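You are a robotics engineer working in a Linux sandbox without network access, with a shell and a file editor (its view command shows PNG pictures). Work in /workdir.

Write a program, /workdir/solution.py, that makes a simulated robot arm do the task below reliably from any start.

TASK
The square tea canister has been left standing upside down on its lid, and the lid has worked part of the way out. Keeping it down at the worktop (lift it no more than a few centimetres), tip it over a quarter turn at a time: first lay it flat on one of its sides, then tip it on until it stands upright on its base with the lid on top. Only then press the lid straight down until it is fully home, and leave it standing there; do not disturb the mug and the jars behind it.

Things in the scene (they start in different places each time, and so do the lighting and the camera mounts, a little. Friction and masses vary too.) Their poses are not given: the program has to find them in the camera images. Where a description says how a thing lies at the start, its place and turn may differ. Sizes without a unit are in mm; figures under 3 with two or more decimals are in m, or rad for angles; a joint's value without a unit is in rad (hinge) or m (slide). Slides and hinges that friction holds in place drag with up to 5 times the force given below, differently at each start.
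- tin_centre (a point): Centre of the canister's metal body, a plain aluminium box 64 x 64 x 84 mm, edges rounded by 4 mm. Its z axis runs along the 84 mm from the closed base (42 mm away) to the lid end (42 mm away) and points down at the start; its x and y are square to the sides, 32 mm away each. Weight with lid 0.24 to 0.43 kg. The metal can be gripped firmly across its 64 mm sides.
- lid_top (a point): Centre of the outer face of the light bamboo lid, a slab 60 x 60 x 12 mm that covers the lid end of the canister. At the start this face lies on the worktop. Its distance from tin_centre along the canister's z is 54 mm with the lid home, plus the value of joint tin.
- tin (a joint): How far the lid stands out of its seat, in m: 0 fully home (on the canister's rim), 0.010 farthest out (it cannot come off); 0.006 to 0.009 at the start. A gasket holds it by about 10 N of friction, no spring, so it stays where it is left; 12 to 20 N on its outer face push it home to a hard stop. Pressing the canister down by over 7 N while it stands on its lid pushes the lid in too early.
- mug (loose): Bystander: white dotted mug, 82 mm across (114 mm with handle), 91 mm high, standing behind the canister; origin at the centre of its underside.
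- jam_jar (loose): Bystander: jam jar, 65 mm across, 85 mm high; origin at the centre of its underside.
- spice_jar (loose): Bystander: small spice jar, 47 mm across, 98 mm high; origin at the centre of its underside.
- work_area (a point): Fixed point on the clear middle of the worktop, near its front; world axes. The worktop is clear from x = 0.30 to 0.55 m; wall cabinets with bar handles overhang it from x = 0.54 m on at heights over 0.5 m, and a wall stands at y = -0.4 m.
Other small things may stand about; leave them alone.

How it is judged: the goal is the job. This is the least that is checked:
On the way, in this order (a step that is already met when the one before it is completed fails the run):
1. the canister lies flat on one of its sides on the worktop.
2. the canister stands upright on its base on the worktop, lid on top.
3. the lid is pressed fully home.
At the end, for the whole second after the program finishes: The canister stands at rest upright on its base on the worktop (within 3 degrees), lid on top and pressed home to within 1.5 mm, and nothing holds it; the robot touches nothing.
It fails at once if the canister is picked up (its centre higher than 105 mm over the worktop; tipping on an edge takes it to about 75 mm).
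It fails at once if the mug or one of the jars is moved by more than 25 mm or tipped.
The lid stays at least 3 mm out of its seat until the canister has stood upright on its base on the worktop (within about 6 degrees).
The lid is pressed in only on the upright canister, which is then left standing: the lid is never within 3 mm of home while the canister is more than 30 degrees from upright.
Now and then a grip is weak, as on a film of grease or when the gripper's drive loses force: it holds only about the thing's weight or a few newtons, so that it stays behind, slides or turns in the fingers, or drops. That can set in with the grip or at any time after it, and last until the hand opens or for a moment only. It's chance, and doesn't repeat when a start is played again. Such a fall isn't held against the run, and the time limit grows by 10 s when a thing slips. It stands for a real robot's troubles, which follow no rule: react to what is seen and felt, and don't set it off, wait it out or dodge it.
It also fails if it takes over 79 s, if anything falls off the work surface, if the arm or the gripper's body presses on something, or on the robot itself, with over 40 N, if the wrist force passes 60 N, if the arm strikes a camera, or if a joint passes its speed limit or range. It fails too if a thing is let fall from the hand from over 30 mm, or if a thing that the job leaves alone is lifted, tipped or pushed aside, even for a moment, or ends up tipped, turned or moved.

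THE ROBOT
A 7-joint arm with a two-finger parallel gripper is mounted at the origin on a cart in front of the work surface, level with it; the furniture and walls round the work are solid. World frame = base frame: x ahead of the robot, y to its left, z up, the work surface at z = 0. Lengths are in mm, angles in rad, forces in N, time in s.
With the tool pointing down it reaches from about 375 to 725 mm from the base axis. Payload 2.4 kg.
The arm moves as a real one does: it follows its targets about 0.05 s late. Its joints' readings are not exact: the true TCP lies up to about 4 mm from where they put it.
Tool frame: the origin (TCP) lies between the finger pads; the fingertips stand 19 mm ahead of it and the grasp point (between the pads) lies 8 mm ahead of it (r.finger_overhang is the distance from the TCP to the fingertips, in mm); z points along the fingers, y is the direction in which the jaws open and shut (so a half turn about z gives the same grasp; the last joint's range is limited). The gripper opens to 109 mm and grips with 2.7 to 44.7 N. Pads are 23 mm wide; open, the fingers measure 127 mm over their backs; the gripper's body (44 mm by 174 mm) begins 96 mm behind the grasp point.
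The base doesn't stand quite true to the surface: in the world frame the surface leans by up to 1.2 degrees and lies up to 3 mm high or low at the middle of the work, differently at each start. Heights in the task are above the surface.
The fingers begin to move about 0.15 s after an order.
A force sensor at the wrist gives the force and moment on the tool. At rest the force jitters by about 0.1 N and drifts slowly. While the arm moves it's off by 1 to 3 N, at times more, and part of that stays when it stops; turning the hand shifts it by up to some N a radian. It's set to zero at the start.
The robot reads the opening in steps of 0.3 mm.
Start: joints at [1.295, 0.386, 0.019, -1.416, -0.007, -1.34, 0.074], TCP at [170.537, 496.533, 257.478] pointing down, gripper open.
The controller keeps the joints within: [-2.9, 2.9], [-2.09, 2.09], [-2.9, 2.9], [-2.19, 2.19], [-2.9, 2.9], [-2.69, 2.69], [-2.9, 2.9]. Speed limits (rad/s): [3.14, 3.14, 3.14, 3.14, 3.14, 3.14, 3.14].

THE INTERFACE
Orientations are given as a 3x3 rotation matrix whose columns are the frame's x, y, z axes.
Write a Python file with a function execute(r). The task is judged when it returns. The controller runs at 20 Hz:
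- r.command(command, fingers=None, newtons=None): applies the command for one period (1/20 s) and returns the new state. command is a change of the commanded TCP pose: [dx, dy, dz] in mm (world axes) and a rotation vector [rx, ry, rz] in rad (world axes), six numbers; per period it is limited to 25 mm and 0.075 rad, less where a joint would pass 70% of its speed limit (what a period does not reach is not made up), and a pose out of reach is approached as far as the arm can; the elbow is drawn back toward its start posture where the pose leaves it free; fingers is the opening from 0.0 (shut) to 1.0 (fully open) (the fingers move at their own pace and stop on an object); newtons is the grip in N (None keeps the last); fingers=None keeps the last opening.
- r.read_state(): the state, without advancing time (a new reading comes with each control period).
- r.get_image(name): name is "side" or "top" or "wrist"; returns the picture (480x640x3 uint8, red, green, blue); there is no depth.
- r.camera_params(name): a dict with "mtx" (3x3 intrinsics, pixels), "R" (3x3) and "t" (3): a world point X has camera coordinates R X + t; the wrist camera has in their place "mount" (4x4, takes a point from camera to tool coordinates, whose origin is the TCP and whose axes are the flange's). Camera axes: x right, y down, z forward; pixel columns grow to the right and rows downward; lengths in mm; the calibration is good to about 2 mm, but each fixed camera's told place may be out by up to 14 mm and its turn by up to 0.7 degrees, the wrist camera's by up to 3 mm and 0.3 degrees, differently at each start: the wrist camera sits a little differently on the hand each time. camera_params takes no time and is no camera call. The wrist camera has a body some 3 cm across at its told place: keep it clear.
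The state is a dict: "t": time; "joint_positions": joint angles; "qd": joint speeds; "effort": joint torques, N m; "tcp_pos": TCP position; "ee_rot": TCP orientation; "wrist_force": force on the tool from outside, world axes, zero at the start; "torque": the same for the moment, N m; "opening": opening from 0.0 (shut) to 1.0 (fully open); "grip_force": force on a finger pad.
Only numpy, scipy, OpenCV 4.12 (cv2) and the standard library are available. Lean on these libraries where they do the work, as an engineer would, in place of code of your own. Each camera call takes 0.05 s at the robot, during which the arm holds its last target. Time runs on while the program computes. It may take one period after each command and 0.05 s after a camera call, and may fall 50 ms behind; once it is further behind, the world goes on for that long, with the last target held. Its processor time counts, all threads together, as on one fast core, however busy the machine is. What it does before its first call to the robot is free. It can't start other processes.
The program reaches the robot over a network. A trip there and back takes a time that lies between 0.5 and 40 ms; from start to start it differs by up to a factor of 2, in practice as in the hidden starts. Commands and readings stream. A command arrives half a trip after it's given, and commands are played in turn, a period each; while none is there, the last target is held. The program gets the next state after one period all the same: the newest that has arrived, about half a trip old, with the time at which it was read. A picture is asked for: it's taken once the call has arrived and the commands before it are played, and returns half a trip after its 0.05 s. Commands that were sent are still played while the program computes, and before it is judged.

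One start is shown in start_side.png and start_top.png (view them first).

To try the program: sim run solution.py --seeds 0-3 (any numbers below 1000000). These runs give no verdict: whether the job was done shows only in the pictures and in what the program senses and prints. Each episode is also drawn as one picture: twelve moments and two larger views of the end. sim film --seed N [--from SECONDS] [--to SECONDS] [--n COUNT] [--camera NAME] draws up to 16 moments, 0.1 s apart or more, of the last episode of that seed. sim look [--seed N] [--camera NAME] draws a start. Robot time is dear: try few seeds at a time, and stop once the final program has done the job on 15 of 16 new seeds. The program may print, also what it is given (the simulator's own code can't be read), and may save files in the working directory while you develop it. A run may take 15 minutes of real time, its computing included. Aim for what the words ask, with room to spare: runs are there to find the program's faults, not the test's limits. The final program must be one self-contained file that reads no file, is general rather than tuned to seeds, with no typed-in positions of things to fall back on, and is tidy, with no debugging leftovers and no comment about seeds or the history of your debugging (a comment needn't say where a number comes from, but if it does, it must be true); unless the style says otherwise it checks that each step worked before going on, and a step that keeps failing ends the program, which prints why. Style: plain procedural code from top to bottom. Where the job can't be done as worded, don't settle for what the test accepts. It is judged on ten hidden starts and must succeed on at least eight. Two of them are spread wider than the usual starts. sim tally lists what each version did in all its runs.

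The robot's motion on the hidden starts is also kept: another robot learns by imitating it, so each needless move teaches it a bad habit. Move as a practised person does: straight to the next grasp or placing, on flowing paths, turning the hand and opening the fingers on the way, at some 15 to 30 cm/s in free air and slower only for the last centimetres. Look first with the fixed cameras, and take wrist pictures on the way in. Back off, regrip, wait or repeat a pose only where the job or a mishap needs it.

View /workdir/start_side.png

View /workdir/start_top.png

```bash
cd /workdir; ls -la; sim --help; sim run --help; sim look --help; sim film --help; nproc; python3 -c "import cv2,scipy,sys;print(cv2.__version__,scipy.__version__,sys.version)"
```

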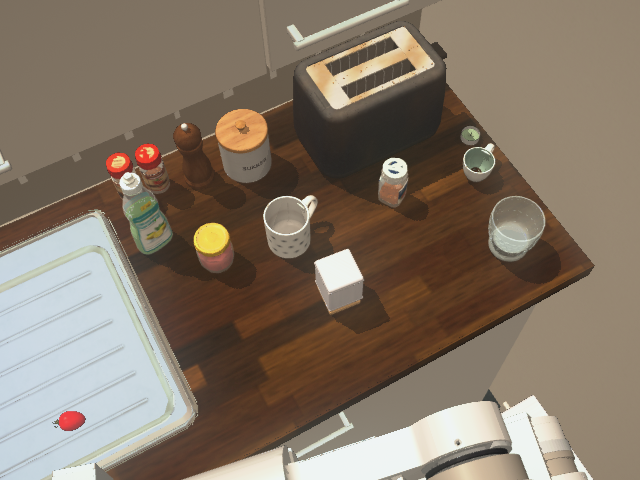

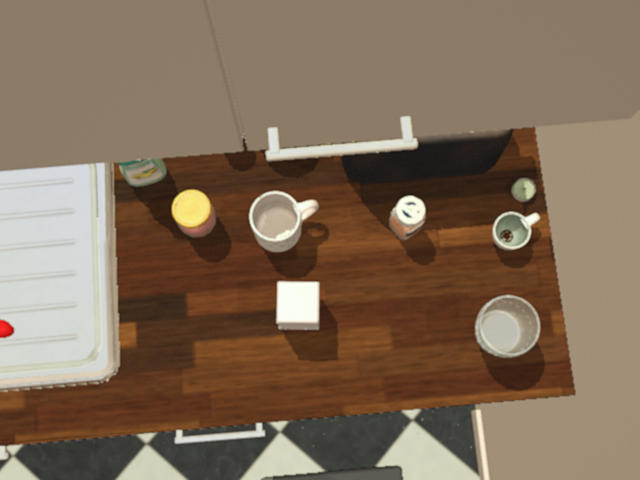

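```text
total 704
drwxr-xr-x  3 agent agent   4096 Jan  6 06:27 .
drwxr-xr-x 23 root  root    4096 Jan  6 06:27 ..
drwxr-xr-x  2 agent agent   4096 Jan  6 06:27 pics
-rw-r--r--  1 agent agent 351377 Jan  1  1970 start_side.png
-rw-r--r--  1 agent agent 355367 Jan  1  1970 start_top.png
usage: sim [-h] {run,look,film,tally} ...

positional arguments:
  {run,look,film,tally}

options:
  -h, --help            show this help message and exit
usage: sim run [-h] [--seeds SEEDS] [--film] program

positional arguments:
  program

options:
  -h, --help     show this help message and exit
  --seeds SEEDS
  --film
usage: sim look [-h] [--seed SEED] [--camera CAMERA]

options:
  -h, --help       show this help message and exit
  --seed SEED
  --camera CAMERA
usage: sim film [-h] [--seed SEED] [--from START] [--to STOP] [--n N]
                [--camera CAMERA]

options:
  -h, --help       show this help message and exit
  --seed SEED
  --from START
  --to STOP
  --n N
  --camera CAMERA
4
4.12.0 1.16.1 3.13.15 (main, Aug  5 2026, 12:25:43) [GCC 15.3.0]
```

```bash
cd /workdir; for s in 0 1 2 3 4 5 6 7; do sim look --seed $s; done; ls pics; sim look --seed 0 --camera wrist; sim tally
```

```text
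picture: /workdir/pics/look_1.png
picture: /workdir/pics/look_2.png
picture: /workdir/pics/look_3.png
picture: /workdir/pics/look_4.png
picture: /workdir/pics/look_5.png
picture: /workdir/pics/look_6.png
picture: /workdir/pics/look_7.png
picture: /workdir/pics/look_8.png
look_1.png
look_2.png
look_3.png
look_4.png
look_5.png
look_6.png
look_7.png
look_8.png
picture: /workdir/pics/look_9.png
no runs yet
```

```bash
cd /workdir; python3 -c "
import cv2,numpy as np
I=[cv2.imread(f'pics/look_{i}.png') for i in range(1,10)]
print([i.shape for i in I])
"
```

View /workdir/pics/look_2.png

View /workdir/pics/look_9.png

```text
[(480, 640, 3), (480, 640, 3), (480, 640, 3), (480, 640, 3), (480, 640, 3), (480, 640, 3), (480, 640, 3), (480, 640, 3), (480, 640, 3)]
```

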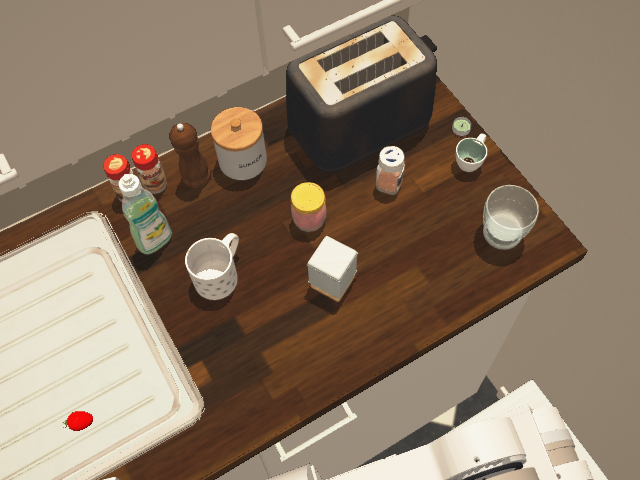

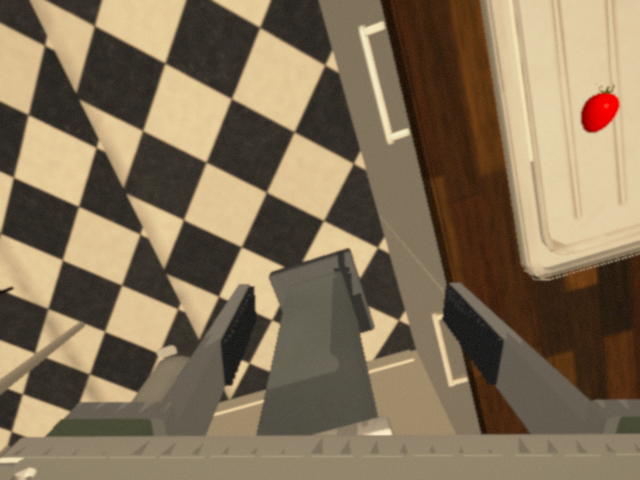

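```bash
cd /workdir; python3 -c "
import cv2,numpy as np
I=[cv2.imread(f'pics/look_{i}.png') for i in range(1,10)]
cv2.imwrite('m.png',np.vstack([np.hstack(I[i:i+3]) for i in (0,3,6)]))
"
mkdir -p d
cat > probe.py <<'E'
import numpy as np, cv2, pickle, time
def execute(r):
    np.set_printoptions(precision=4,suppress=True)
    s=r.read_state(); print(s, r.finger_overhang, [a for a in dir(r) if not a.startswith('_')])
    D={'s':s}
    for n in ('side','top','wrist'):
        D[n]=(r.get_image(n),r.camera_params(n)); print(n,D[n][1])
    pickle.dump(D,open(f'/workdir/d/p{time.time():.2f}.pkl','wb'))
E
sim run probe.py --seeds 0-1; ls d
```

View /workdir/m.png

```text
seed 0: ran (1.46 s)
  peaks (forces smoothed over 0.04 s; joint_speed as a share of its limit): {'wrist_N': 0.08, 'joint_speed': 0.0}
  printed:
    {'t': 0.0, 'joint_positions': array([ 1.2973,  0.3883,  0.022 , -1.4193, -0.0047, -1.3377,  0.0759]), 'qd': array([-0.0011, -0.0011, -0.0009, -0.0002,  0.0007,  0.0016, -0.0003]), 'effort': array([ -0.1393, -19.6338,  -1.0652,   8.4168,  -0.3713,  -0.0599,
             0.0107]), 'tcp_pos': array([167.2088, 497.2477, 254.9157]), 'ee_rot': array([[ 0.3221,  0.9467, -0.0045],
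           [ 0.9467, -0.3221, -0.0025],
           [-0.0038, -0.0034, -1.    ]]), 'wrist_force': array([0., 0., 0.]), 'torque': array([-0.0015, -0.0009, -0.0022]), 'grip_force': 0.0, 'opening': 0.9990266299357209} 19.0 ['PlanningError', 'camera_params', 'command', 'finger_overhang', 'get_image', 'read_state']
    side {'mtx': array([[760.5351,   0.    , 334.554 ],
           [  0.    , 760.5351, 231.5641],
           [  0.    ,   0.    ,   1.    ]]), 'R': array([[-0.498 , -0.867 , -0.0183],
           [-0.7549,  0.4437, -0.483 ],
           [ 0.4268, -0.2267, -0.8755]]), 't': array([ 273.5844,  431.0118, 1165.6287])}
    top {'mtx': array([[841.7885,   0.    , 315.1004],
           [  0.    , 841.7885, 244.9143],
           [  0.    ,   0.    ,   1.    ]]), 'R': array([[-0.0104, -0.9999, -0.0107],
           [-0.9807,  0.0123, -0.1949],
           [ 0.195 ,  0.0085, -0.9808]]), 't': array([  42.1893,  563.1523, 1293.7068])}
    wrist {'mtx': array([[332.3869,   0.    , 321.1936],
           [  0.    , 332.3869, 245.4697],
           [  0.    ,   0.    ,   1.    ]]), 'mount': array([[  -0.0008,   -0.9595,   -0.2819,   83.2463],
           [   1.    ,   -0.0006,   -0.001 ,  -15.6787],
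           [   0.0008,   -0.2819,    0.9595, -159.4359],
           [   0.    ,    0.    ,    0.    ,    1.    ]])}
seed 1: ran (1.46 s)
  peaks (forces smoothed over 0.04 s; joint_speed as a share of its limit): {'wrist_N': 0.21, 'joint_speed': 0.0}
  printed:
    {'t': 0.0, 'joint_positions': array([ 1.2975,  0.3857,  0.0218, -1.4193, -0.0045, -1.3382,  0.0735]), 'qd': array([ 0.0004, -0.0004,  0.0029,  0.0008,  0.0043,  0.0006,  0.0006]), 'effort': array([ -0.4243, -23.9995,  -1.0039,   8.5153,  -0.4132,   0.0138,
             0.012 ]), 'tcp_pos': array([167.0624, 497.0178, 256.2318]), 'ee_rot': array([[ 0.3198,  0.9475, -0.0041],
           [ 0.9475, -0.3198, -0.0006],
           [-0.0019, -0.0037, -1.    ]]), 'wrist_force': array([0., 0., 0.]), 'torque': array([ 0.0022, -0.0049,  0.0015]), 'grip_force': 0.0, 'opening': 0.9990266299357209} 19.0 ['PlanningError', 'camera_params', 'command', 'finger_overhang', 'get_image', 'read_state']
    side {'mtx': array([[760.5351,   0.    , 334.554 ],
           [  0.    , 760.5351, 231.5641],
           [  0.    ,   0.    ,   1.    ]]), 'R': array([[-0.5206, -0.8538,  0.0094],
           [-0.7583,  0.4572, -0.4646],
           [ 0.3923, -0.249 , -0.8855]]), 't': array([ 270.5664,  436.5852, 1197.0712])}
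    top {'mtx': array([[841.7885,   0.    , 315.1004],
           [  0.    , 841.7885, 244.9143],
           [  0.    ,   0.    ,   1.    ]]), 'R': array([[-0.0188, -0.9998, -0.0004],
           [-0.9876,  0.0186, -0.1557],
           [ 0.1557, -0.0026, -0.9878]]), 't': array([  39.8003,  521.146 , 1303.9428])}
    wrist {'mtx': array([[332.3869,   0.    , 321.1936],
           [  0.    , 332.3869, 245.4697],
           [  0.    ,   0.    ,   1.    ]]), 'mount': array([[  -0.0008,   -0.9595,   -0.2819,   83.246 ],
           [   1.    ,   -0.0006,   -0.001 ,  -15.6755],
           [   0.0008,   -0.2819,    0.9595, -159.4369],
           [   0.    ,    0.    ,    0.    ,    1.    ]])}
2 run
p1799216890.04.pkl
p1799216890.07.pkl
```

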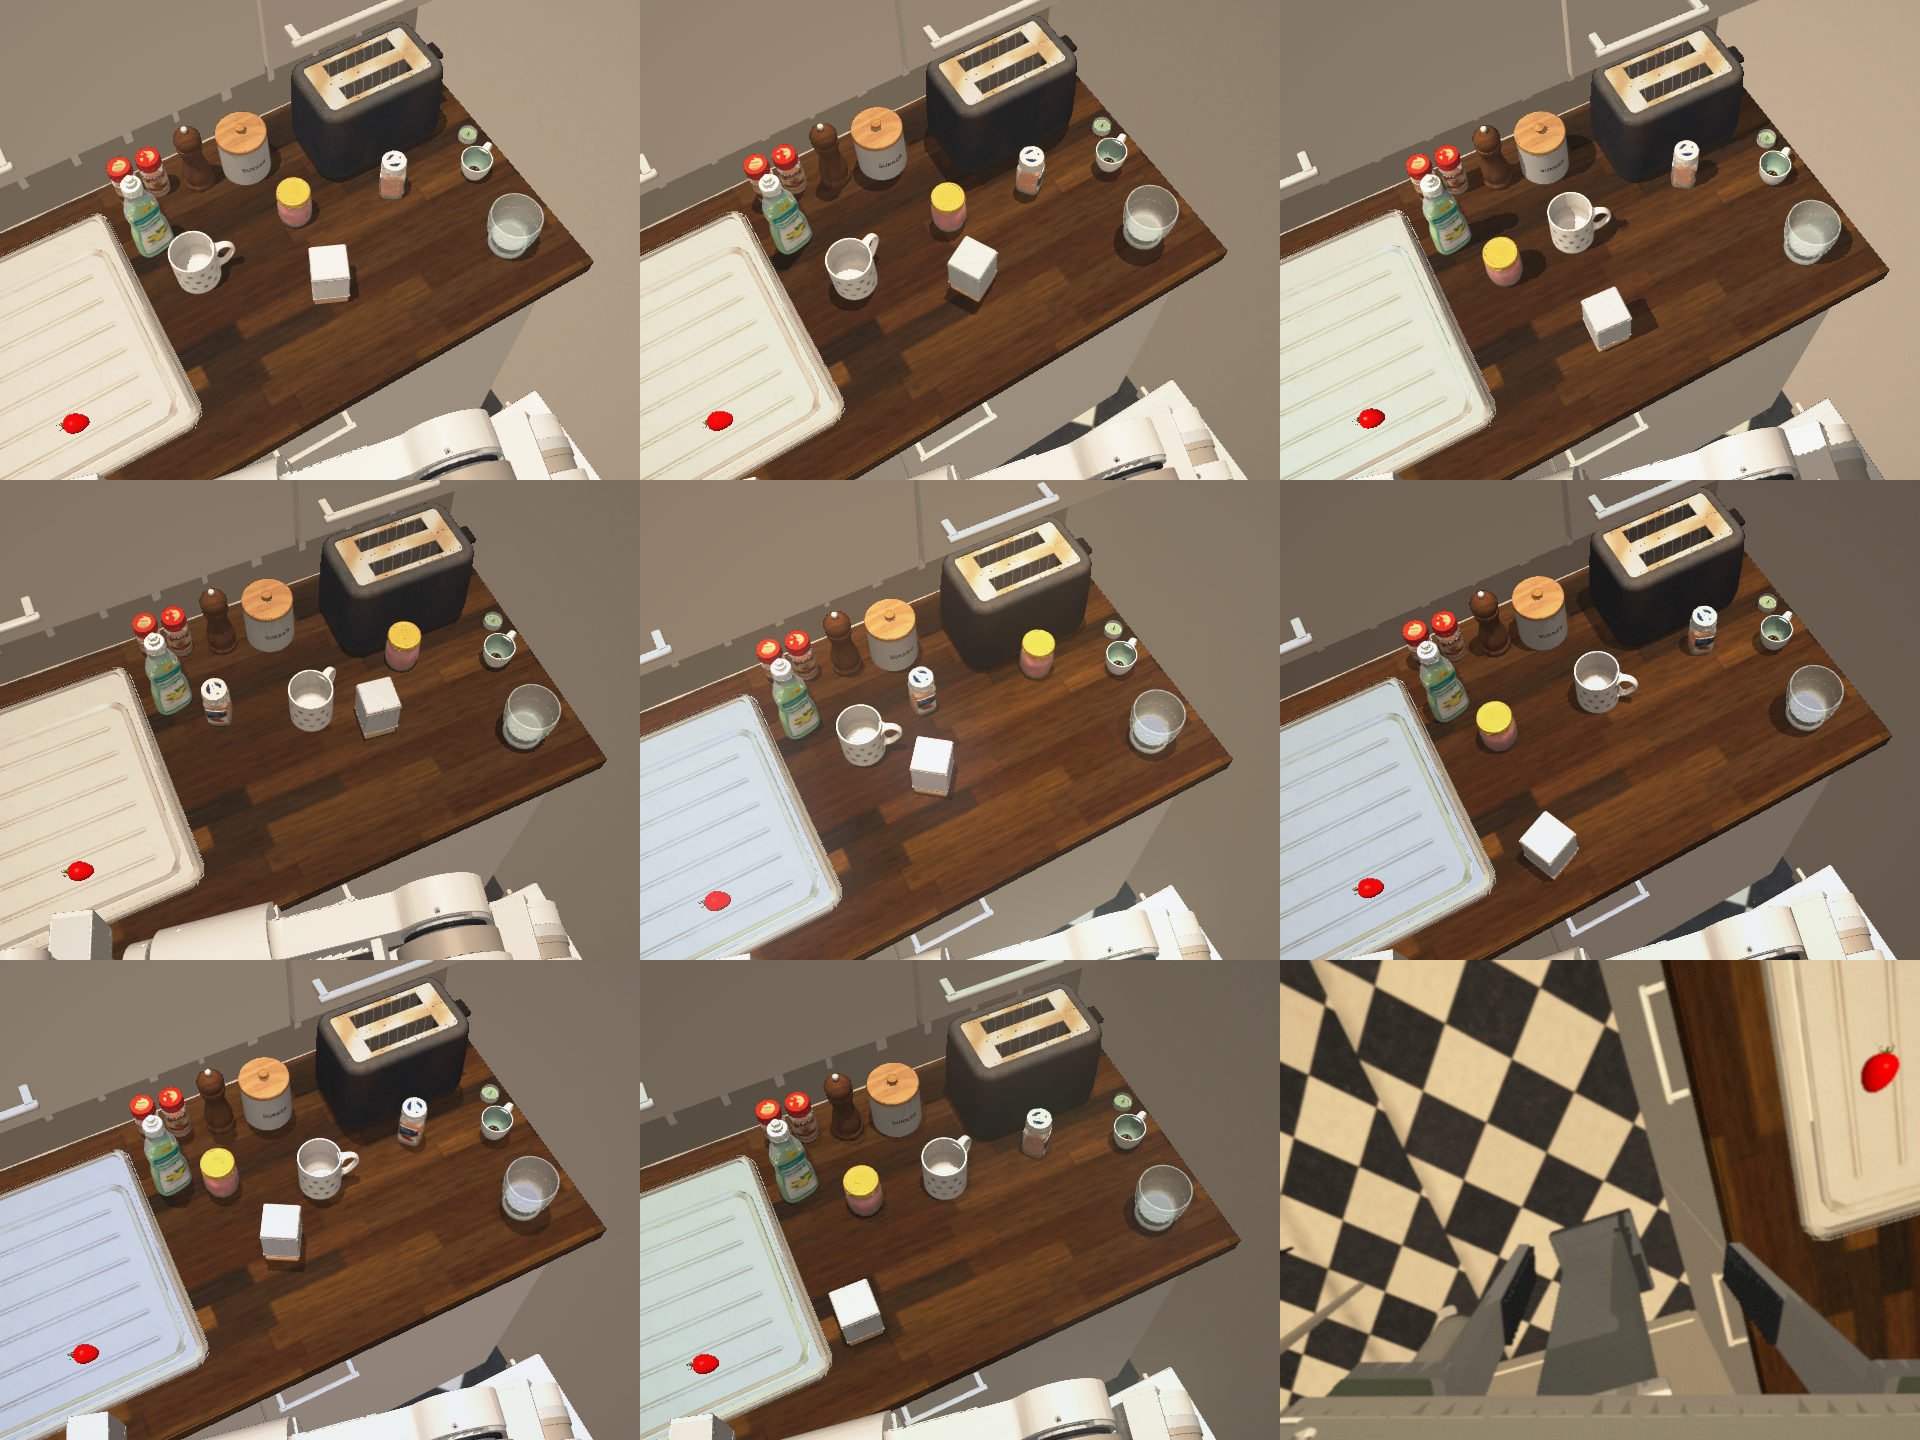

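```bash
cd /workdir; cat > rect.py <<'E'
import cv2,numpy as np,pickle,glob
out=[]
for f in sorted(glob.glob('d/p*.pkl')):
    D=pickle.load(open(f,'rb')); row=[]
    for n,z in (('top',104),('top',0)):
        im,c=D[n]; print(n,-c['R'].T@c['t'], -D['side'][1]['R'].T@D['side'][1]['t'])
        A=np.array([[0,-1,750],[-1,0,450],[0,0,z],[0,0,1.]])
        H=c['mtx']@np.c_[c['R'],c['t']]@A
        w=cv2.warpPerspective(im[...,::-1],H,(900,500),flags=cv2.WARP_INVERSE_MAP|cv2.INTER_LINEAR)
        for x in range(300,800,100): cv2.line(w,(0,750-x),(900,750-x),(0,255,0),1); cv2.putText(w,str(x),(0,750-x),0,.5,(0,0,255))
        for y in range(-400,500,100): cv2.line(w,(450-y,0),(450-y,500),(0,255,0),1); cv2.putText(w,str(y),(450-y,490),0,.5,(0,0,255))
        row.append(w)
    out.append(np.hstack(row))
cv2.imwrite('m.png',np.vstack(out))
E
python3 rect.py
```

View /workdir/m.png

```text
top [ 312.48815533   33.44787567 1369.18828854] [   2.2560017   329.43140893 1260.26272881]
top [ 312.48815533   33.44787567 1369.18828854] [   2.2560017   329.43140893 1260.26272881]
top [ 300.44397176   24.27139437 1379.03667327] [ -35.93254565  310.18188913 1233.61501563]
top [ 300.44397176   24.27139437 1379.03667327] [ -35.93254565  310.18188913 1233.61501563]
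```

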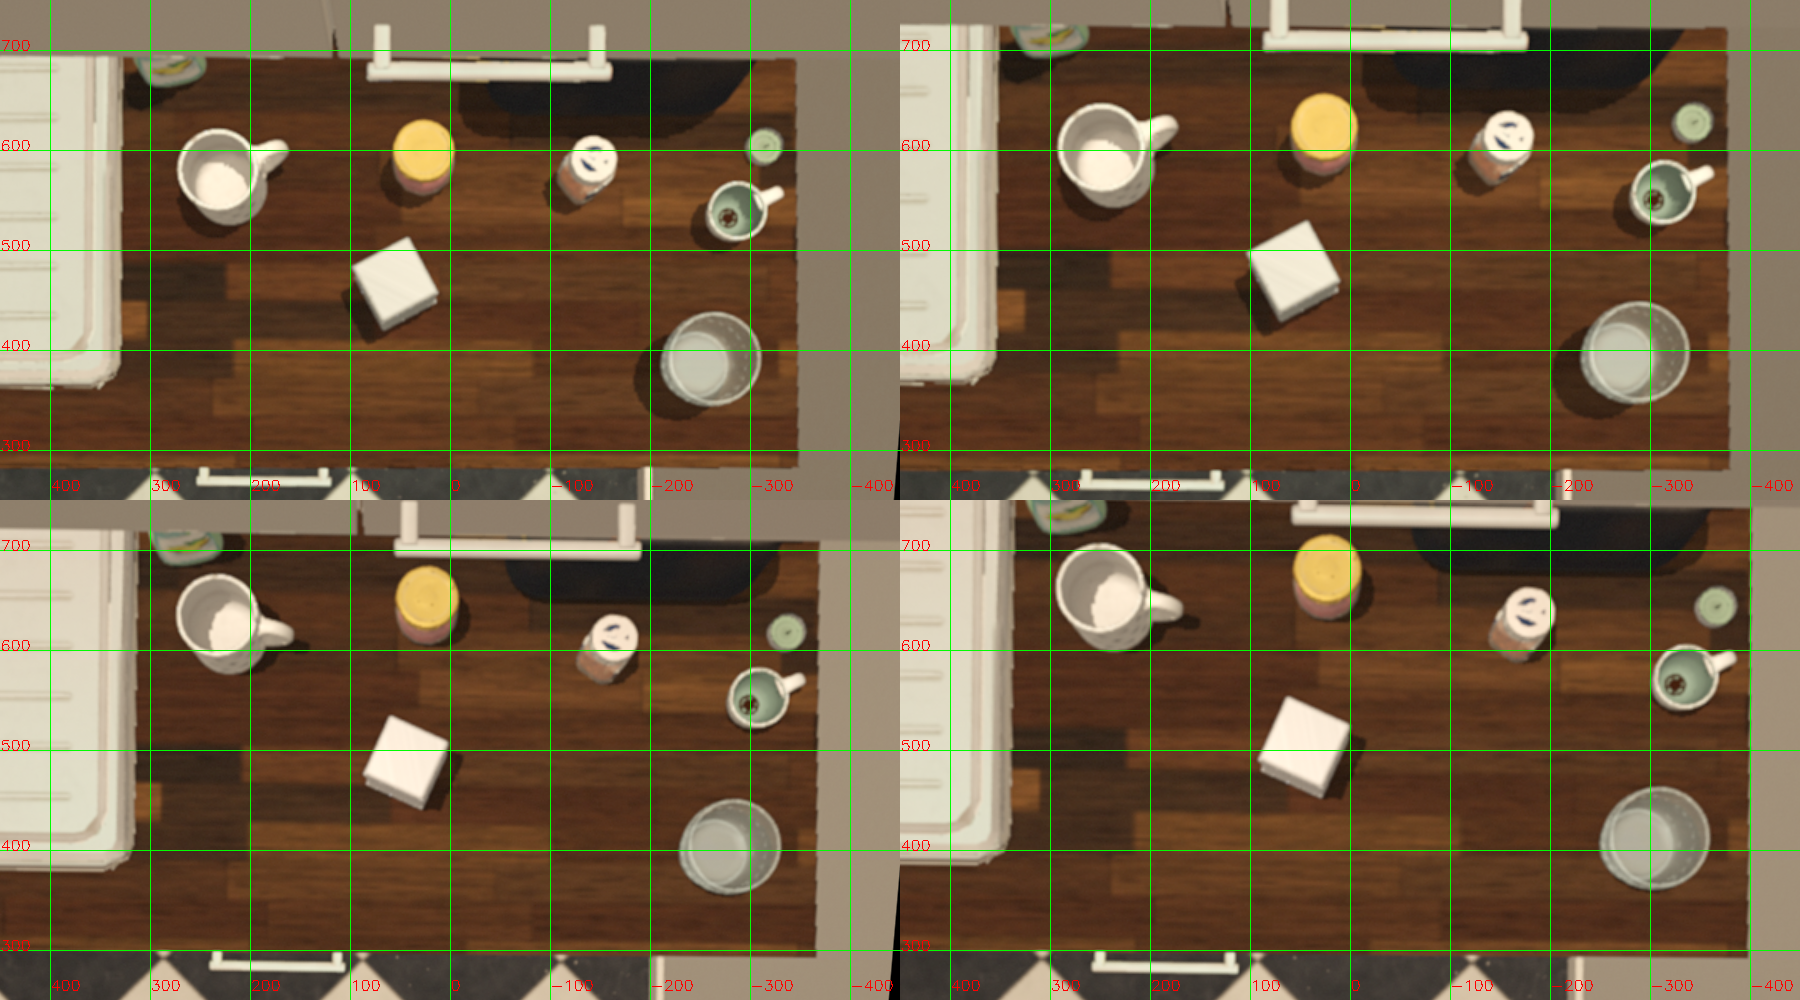

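```bash
cd /workdir; cat > probe.py <<'E'
import numpy as np, cv2, pickle, time
from scipy.spatial.transform import Rotation as Ro, Slerp
def execute(r):
    L=[];I=[]
    s=r.read_state(); P=s['tcp_pos'].copy(); R=s['ee_rot'].copy()
    def pic(n='wrist'):
        I.append((n,r.get_image(n),r.camera_params(n),r.read_state()))
    def go(p,Rt,T,f=None,N=None):
        nonlocal P,R
        p0=P.copy();R0=R.copy();w=Ro.from_matrix(Rt@R0.T).as_rotvec();n=int(T*20)
        for i in range(1,n+1):
            u=i/n;u=u*u*(3-2*u)
            pp=p0+(np.array(p)-p0)*u;RR=Ro.from_rotvec(w*u).as_matrix()@R0
            s=r.command(np.r_[pp-P,Ro.from_matrix(RR@R.T).as_rotvec()],f,N);P,R=pp,RR
            L.append((P,R,s))
    pic('top');pic('side')
    im,c=I[0][1],I[0][2]
    A=np.array([[2,0,280],[0,2,-200],[0,0,104],[0,0,1.]])
    w=cv2.warpPerspective(im.min(2),c['mtx']@np.c_[c['R'],c['t']]@A,(170,260),flags=cv2.WARP_INVERSE_MAP|1).astype('f4')
    g=np.arange(-28,29)*2.;X,Y=np.meshgrid(g,g);best=(-1,)
    for a in np.radians(np.arange(-45,45,2)):
        m=np.maximum(abs(X*np.cos(a)+Y*np.sin(a)),abs(-X*np.sin(a)+Y*np.cos(a)))
        _,v,_,l=cv2.minMaxLoc(cv2.matchTemplate(w,np.clip((33-m)/3+.5,0,1).astype('f4'),cv2.TM_CCOEFF_NORMED))
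        if v>best[0]:best=(v,280+2*(l[0]+28),-200+2*(l[1]+28),a)
    print(best);_,x,y,a=best
    def rot(a,t): return Ro.from_euler('z',a).as_matrix()@Ro.from_euler('x',-t).as_matrix()@np.array([[0,1,0],[1,0,0],[0,0,-1.]])
    c=np.array([x,y,62.])
    R1=rot(a,np.pi/4)
    go(c-R1[:,2]*130+[0,0,30],R1,2.5);go(P,R,.3);pic();pic('side')
    go(c-R1[:,2]*80,R1,.8);go(P,R,.3);pic()
    c2=c+[0,0,130]
    go(c2,rot(a,0),1.5,.0);go(P,R,.5);pic();pic('side')
    go([420,50,190],rot(0,-np.pi/4),1.5,.6);go(P,R,.5);pic();pic('side')
    go([420,50,190],rot(0,np.pi/4),2);go(P,R,.5);pic('side')
    go([400,50,190],rot(.5,-np.pi/4),2);go(P,R,.5)
    pickle.dump((L,I),open('/workdir/d/k0.pkl','wb'))
E
sim run probe.py --seeds 0; python3 -c "
import pickle,cv2,numpy as np
L,I=pickle.load(open('d/k0.pkl','rb'))
J=[i[1][...,::-1] for i in I[2:]]
J+= [J[0]*0]*(9-len(J))
cv2.imwrite('m.png',np.vstack([np.hstack(J[i:i+3]) for i in (0,3,6)]))
np.set_printoptions(precision=2,suppress=True,linewidth=200)
for P,R,s in L[::4]: print('%.2f'%s['t'],P,s['tcp_pos']-P,s['joint_positions'],s['wrist_force'],s['torque'],'%.2f'%s['opening'])
"
```

View /workdir/m.png

```text
seed 0: ran (14.73 s)
  peaks (forces smoothed over 0.04 s; joint_speed as a share of its limit): {'wrist_N': 1.38, 'joint_speed': 0.52}
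  printed:
    (0.9721899628639221, 492, 44, np.float64(-0.4363323129985824))
seed 0 drawn, picture: /workdir/pics/film_3_0.png
1 run
0.16 [167.64 496.81 254.83] [-0.43  0.44  0.08] [ 1.3   0.39  0.02 -1.42 -0.   -1.34  0.08] [-0.03  0.04 -0.06] [-0. -0. -0.] 1.00
0.36 [177.39 486.89 252.93] [-2.32  2.89  2.12] [ 1.28  0.39  0.02 -1.42 -0.   -1.35  0.06] [-1.07  1.97  0.64] [ 0.04  0.03 -0.  ] 1.00
0.56 [198.31 465.6  248.84] [-2.61  4.53  3.62] [ 1.24  0.39  0.01 -1.42  0.   -1.38  0.01] [-0.9   1.6  -1.43] [ 0.05  0.   -0.  ] 1.00
0.76 [228.17 435.23 243.01] [-4.08  5.91  3.61] [ 1.18  0.41 -0.   -1.42  0.   -1.43 -0.06] [-2.95 -1.68  0.95] [ 0.07 -0.01 -0.  ] 1.00
0.96 [264.73 398.03 235.88] [-5.41  7.34  3.85] [ 1.1   0.44 -0.02 -1.41 -0.01 -1.49 -0.13] [-1.71 -1.44 -1.42] [ 0.12 -0.05 -0.  ] 1.00
1.16 [305.76 356.29 227.87] [-6.15  8.25  3.99] [ 1.01  0.48 -0.04 -1.38 -0.04 -1.55 -0.22] [ 0.68  0.36 -1.44] [ 0.16 -0.07 -0.  ] 1.00
1.36 [349.03 312.28 219.42] [-6.43  8.65  3.99] [ 0.92  0.54 -0.05 -1.35 -0.08 -1.61 -0.31] [-0.06  2.65 -3.39] [ 0.21 -0.1  -0.  ] 1.00
1.56 [392.29 268.27 210.97] [-6.24  8.53  3.85] [ 0.84  0.61 -0.06 -1.3  -0.13 -1.67 -0.39] [-1.27  0.37 -1.55] [ 0.27 -0.14  0.  ] 1.00
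1.76 [433.32 226.53 202.96] [-5.58  7.87  3.58] [ 0.76  0.68 -0.07 -1.23 -0.19 -1.72 -0.46] [-0.51  0.05 -3.85] [ 0.31 -0.18  0.01] 1.00
1.96 [469.89 189.33 195.83] [-4.42  6.61  3.19] [ 0.69  0.76 -0.08 -1.16 -0.26 -1.78 -0.52] [ 1.48 -2.71 -3.18] [ 0.35 -0.21  0.02] 1.00
2.16 [499.74 158.95 190.  ] [-2.55  4.03  2.67] [ 0.63  0.83 -0.08 -1.09 -0.31 -1.82 -0.58] [-1.02 -1.28 -3.87] [ 0.39 -0.23  0.03] 1.00
2.36 [520.67 137.67 185.91] [-0.04  0.15  2.32] [ 0.58  0.89 -0.09 -1.02 -0.36 -1.85 -0.62] [-0.43 -1.51 -3.82] [ 0.4  -0.26  0.04] 1.00
2.56 [530.42 127.75 184.01] [ 2.37 -0.93  2.23] [ 0.57  0.92 -0.09 -0.99 -0.38 -1.87 -0.64] [ 0.06 -1.86 -3.21] [ 0.42 -0.28  0.05] 1.00
2.76 [530.85 127.31 183.92] [ 3.25 -0.59  2.4 ] [ 0.57  0.92 -0.09 -0.98 -0.39 -1.88 -0.64] [ 0.1  -1.26 -3.92] [ 0.43 -0.24  0.03] 1.00
3.07 [530.68 126.95 183.19] [3.01 1.61 3.24] [ 0.57  0.92 -0.09 -0.98 -0.39 -1.88 -0.64] [-0.18 -1.13 -3.42] [ 0.45 -0.24  0.01] 1.00
3.27 [527.38 119.88 168.77] [4.55 3.39 6.1 ] [ 0.57  0.92 -0.09 -1.02 -0.39 -1.84 -0.63] [ 0.2  -1.62 -2.55] [ 0.44 -0.24  0.02] 1.00
3.47 [521.98 108.3  145.15] [4.65 3.15 6.59] [ 0.56  0.92 -0.1  -1.09 -0.38 -1.77 -0.61] [-0.26 -1.71 -3.38] [ 0.44 -0.23  0.01] 1.00
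3.67 [517.29  98.23 124.6 ] [4.44 2.27 6.51] [ 0.56  0.92 -0.11 -1.15 -0.38 -1.71 -0.6 ] [-0.72 -1.88 -3.88] [ 0.43 -0.24  0.02] 1.00
3.87 [515.91  95.27 118.57] [ 3.45 -0.23  3.03] [ 0.55  0.92 -0.11 -1.18 -0.37 -1.68 -0.59] [-0.14 -1.77 -3.73] [ 0.43 -0.24  0.02] 1.00
4.07 [515.91  95.27 118.57] [ 3.55 -0.66  2.97] [ 0.55  0.92 -0.11 -1.18 -0.37 -1.68 -0.59] [-0.26 -1.59 -3.05] [ 0.43 -0.24  0.01] 1.00
4.32 [515.24  93.83 120.62] [ 3.16 -0.43 -0.81] [ 0.55  0.92 -0.11 -1.19 -0.37 -1.67 -0.59] [ 0.04 -1.38 -4.25] [ 0.48 -0.27  0.03] 1.00
4.52 [512.61  88.2  128.7 ] [ 3.78  0.36 -1.16] [ 0.53  0.86 -0.11 -1.24 -0.35 -1.6  -0.61] [ 0.35 -1.07 -3.98] [ 0.4  -0.24  0.03] 0.79
4.72 [508.62  79.64 140.95] [ 4.1   0.71 -1.37] [ 0.5   0.76 -0.1  -1.33 -0.3  -1.51 -0.64] [-0.27 -1.62 -2.64] [ 0.33 -0.2   0.02] 0.52
4.92 [503.95  69.63 155.28] [ 4.21  0.63 -1.22] [ 0.44  0.65 -0.1  -1.42 -0.24 -1.39 -0.7 ] [ 0.72 -0.7  -1.67] [ 0.24 -0.15  0.01] 0.25
5.12 [499.29  59.62 169.62] [ 4.1   0.16 -0.73] [ 0.37  0.54 -0.09 -1.5  -0.17 -1.29 -0.78] [-0.91 -0.27 -1.93] [ 0.14 -0.09  0.  ] 0.02
5.32 [495.3   51.07 181.87] [ 3.82 -0.84  0.06] [ 0.29  0.45 -0.07 -1.56 -0.08 -1.21 -0.88] [ 0.88 -0.48 -1.95] [ 0.06 -0.04 -0.  ] 0.00
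5.52 [492.67  45.44 189.94] [ 3.56 -4.47  1.21] [ 0.22  0.4  -0.06 -1.6  -0.01 -1.16 -0.96] [-0.27 -1.64  0.98] [-0.06 -0.02 -0.  ] 0.00
5.72 [492.  44. 192.] [ 2.46 -3.47  2.48] [ 0.19  0.38 -0.05 -1.61  0.02 -1.14 -0.99] [ 0.74 -0.96  0.29] [-0.02 -0.02  0.  ] 0.00
5.92 [492.  44. 192.] [2.71 1.25 2.22] [ 0.2   0.38 -0.05 -1.62  0.02 -1.14 -0.99] [0.68 0.55 0.49] [0.07 0.01 0.  ] 0.00
6.12 [492.  44. 192.] [3.08 0.73 2.43] [ 0.2   0.38 -0.05 -1.62  0.02 -1.14 -0.99] [ 0.4   0.11 -0.18] [-0.   -0.01 -0.  ] 0.00
6.42 [489.98  44.17 191.94] [ 5.31 -0.14  2.47] [ 0.18  0.38 -0.04 -1.62  0.03 -1.13 -1.01] [ 0.27  0.2  -0.53] [ 0.02 -0.04 -0.  ] 0.00
6.62 [482.07  44.83 191.72] [ 6.03 -0.63  2.64] [ 0.12  0.35 -0.02 -1.66  0.1  -1.11 -1.12] [0.1  0.25 0.61] [-0.03 -0.   -0.01] 0.22
6.83 [470.06  45.83 191.39] [ 5.6  -1.08  2.8 ] [ 0.02  0.32  0.01 -1.71  0.23 -1.09 -1.32] [ 1.08 -0.39  1.27] [-0.11  0.03 -0.01] 0.49
7.03 [456.  47. 191.] [ 7.19 -2.93  2.49] [-0.11  0.3   0.04 -1.75  0.39 -1.09 -1.58] [ 0.3  -0.83  2.23] [-0.22 -0.   -0.  ] 0.60
7.22 [441.94  48.17 190.61] [ 6.71 -3.42  3.62] [-0.24  0.31  0.07 -1.79  0.54 -1.14 -1.83] [-0.76  0.01  2.41] [-0.29  0.08  0.02] 0.60
7.42 [429.93  49.17 190.28] [ 5.91 -4.08  3.04] [-0.34  0.35  0.1  -1.81  0.65 -1.21 -2.04] [-2.22  0.09  3.47] [-0.35  0.07  0.04] 0.60
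7.62 [422.02  49.83 190.06] [ 4.7  -7.71  2.1 ] [-0.42  0.38  0.11 -1.82  0.7  -1.27 -2.18] [-2.22 -1.83  2.29] [-0.46  0.09  0.06] 0.60
7.83 [420.  50. 190.] [ 3.47 -5.33  2.37] [-0.44  0.4   0.12 -1.83  0.72 -1.29 -2.22] [-1.39 -0.74  3.16] [-0.4   0.07  0.05] 0.60
8.03 [420.  50. 190.] [ 3.32 -0.13  2.8 ] [-0.43  0.4   0.13 -1.83  0.73 -1.29 -2.22] [-1.51 -0.73  3.  ] [-0.38  0.06  0.03] 0.60
8.22 [420.  50. 190.] [3.29 0.44 2.64] [-0.43  0.4   0.13 -1.83  0.73 -1.29 -2.22] [-1.66 -1.05  3.65] [-0.4   0.07  0.05] 0.60
8.53 [420.  50. 190.] [ 3.31 -1.39  1.44] [-0.43  0.4   0.13 -1.83  0.72 -1.29 -2.21] [-1.6  -0.24  2.63] [-0.4   0.06  0.05] 0.60
8.73 [420.  50. 190.] [ 3.42 -4.11  1.32] [-0.38  0.36  0.11 -1.83  0.66 -1.25 -2.14] [-0.61 -0.69  3.67] [-0.37  0.05  0.03] 0.60
8.93 [420.  50. 190.] [ 3.2  -4.09  1.53] [-0.28  0.3   0.09 -1.83  0.55 -1.18 -2.  ] [-3.16 -0.55  2.96] [-0.32  0.07  0.03] 0.60
9.13 [420.  50. 190.] [ 3.03 -2.75  1.8 ] [-0.13  0.25  0.08 -1.83  0.36 -1.11 -1.77] [-1.18 -0.89  2.47] [-0.22  0.07  0.02] 0.60
9.33 [420.  50. 190.] [2.34 1.8  1.9 ] [ 0.06  0.22  0.08 -1.84  0.11 -1.07 -1.49] [-0.92 -0.14  0.07] [-0.07  0.06  0.01] 0.60
9.53 [420.  50. 190.] [2.39 1.9  2.99] [ 0.24  0.24  0.07 -1.84 -0.14 -1.1  -1.2 ] [-0.51  0.49 -0.66] [ 0.09 -0.01  0.01] 0.60
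9.73 [420.  50. 190.] [0.28 1.27 1.54] [ 0.39  0.3   0.05 -1.83 -0.35 -1.19 -0.96] [-1.57 -0.32 -1.74] [ 0.23  0.04 -0.02] 0.60
9.93 [420.  50. 190.] [0.17 1.09 1.13] [ 0.51  0.37  0.04 -1.82 -0.48 -1.28 -0.8 ] [-2.31  0.1  -3.13] [ 0.36  0.04 -0.02] 0.60
10.13 [420.  50. 190.] [0.14 0.94 0.83] [ 0.59  0.44  0.01 -1.81 -0.56 -1.36 -0.7 ] [-1.13 -0.52 -4.44] [ 0.46  0.01 -0.01] 0.60
10.33 [420.  50. 190.] [1.65 0.18 1.54] [ 0.64  0.49 -0.01 -1.8  -0.6  -1.41 -0.66] [-1.24 -1.52 -3.94] [ 0.51  0.02 -0.02] 0.60
10.53 [420.  50. 190.] [ 2.69 -0.98  2.73] [ 0.65  0.49 -0.02 -1.79 -0.61 -1.41 -0.66] [-1.56 -1.76 -3.12] [ 0.48  0.02 -0.02] 0.60
10.73 [420.  50. 190.] [ 3.23 -1.01  2.79] [ 0.66  0.5  -0.03 -1.79 -0.6  -1.41 -0.67] [-1.55 -1.72 -3.39] [ 0.49  0.02 -0.01] 0.60
10.98 [419.96  50.   190.  ] [ 3.32 -0.71  2.49] [ 0.67  0.5  -0.04 -1.79 -0.6  -1.4  -0.67] [-1.53 -1.59 -3.36] [ 0.49  0.02 -0.02] 0.60
11.18 [419.14  50.   190.  ] [4.42 1.21 1.46] [ 0.65  0.48 -0.05 -1.79 -0.58 -1.38 -0.72] [-2.28 -0.7  -4.12] [ 0.5   0.02 -0.02] 0.60
11.38 [417.42  50.   190.  ] [4.68 0.27 2.1 ] [ 0.6   0.42 -0.04 -1.8  -0.51 -1.32 -0.84] [-2.1  -1.47 -3.01] [ 0.42  0.04 -0.03] 0.60
11.58 [415.04  50.   190.  ] [4.77 0.02 2.41] [ 0.51  0.35 -0.03 -1.8  -0.39 -1.24 -1.03] [-2.55 -0.07 -2.29] [ 0.31  0.03 -0.02] 0.60
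11.78 [412.23  50.   190.  ] [ 3.09 -1.01  1.7 ] [ 0.37  0.3  -0.01 -1.8  -0.22 -1.19 -1.3 ] [-2.41 -1.51 -0.51] [ 0.16  0.05 -0.02] 0.60
11.98 [409.25  50.   190.  ] [ 3.33 -1.18  2.01] [ 0.19  0.28  0.01 -1.77  0.   -1.19 -1.62] [-2.2  -0.5   0.08] [ 0.01  0.03 -0.  ] 0.60
12.18 [406.33  50.   190.  ] [ 3.5  -1.61  3.14] [ 0.02  0.31  0.03 -1.73  0.21 -1.26 -1.92] [-2.53 -0.67  1.9 ] [-0.14  0.02  0.02] 0.60
12.38 [403.71  50.   190.  ] [ 3.36 -3.78  2.51] [-0.13  0.38  0.06 -1.68  0.35 -1.37 -2.15] [-3.69 -0.23  1.67] [-0.25 -0.01  0.05] 0.60
12.58 [401.62  50.   190.  ] [ 3.18 -5.61  1.91] [-0.24  0.45  0.1  -1.65  0.45 -1.46 -2.3 ] [-3.27 -0.91  2.58] [-0.34 -0.06  0.07] 0.60
12.78 [400.32  50.   190.  ] [ 2.94 -5.02  1.61] [-0.3   0.5   0.13 -1.63  0.49 -1.53 -2.38] [-3.87 -1.65  3.26] [-0.4  -0.09  0.09] 0.60
12.98 [400.  50. 190.] [ 3.01 -3.95  1.92] [-0.33  0.52  0.14 -1.62  0.51 -1.55 -2.41] [-3.18 -2.23  3.61] [-0.4  -0.08  0.1 ] 0.60
13.18 [400.  50. 190.] [3.22 0.68 2.72] [-0.33  0.52  0.15 -1.62  0.51 -1.55 -2.41] [-3.22 -1.37  3.69] [-0.37 -0.09  0.07] 0.60
13.38 [400.  50. 190.] [3.5  1.   2.82] [-0.33  0.52  0.15 -1.62  0.51 -1.55 -2.4 ] [-3.39 -1.93  3.41] [-0.39 -0.08  0.11] 0.60
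```

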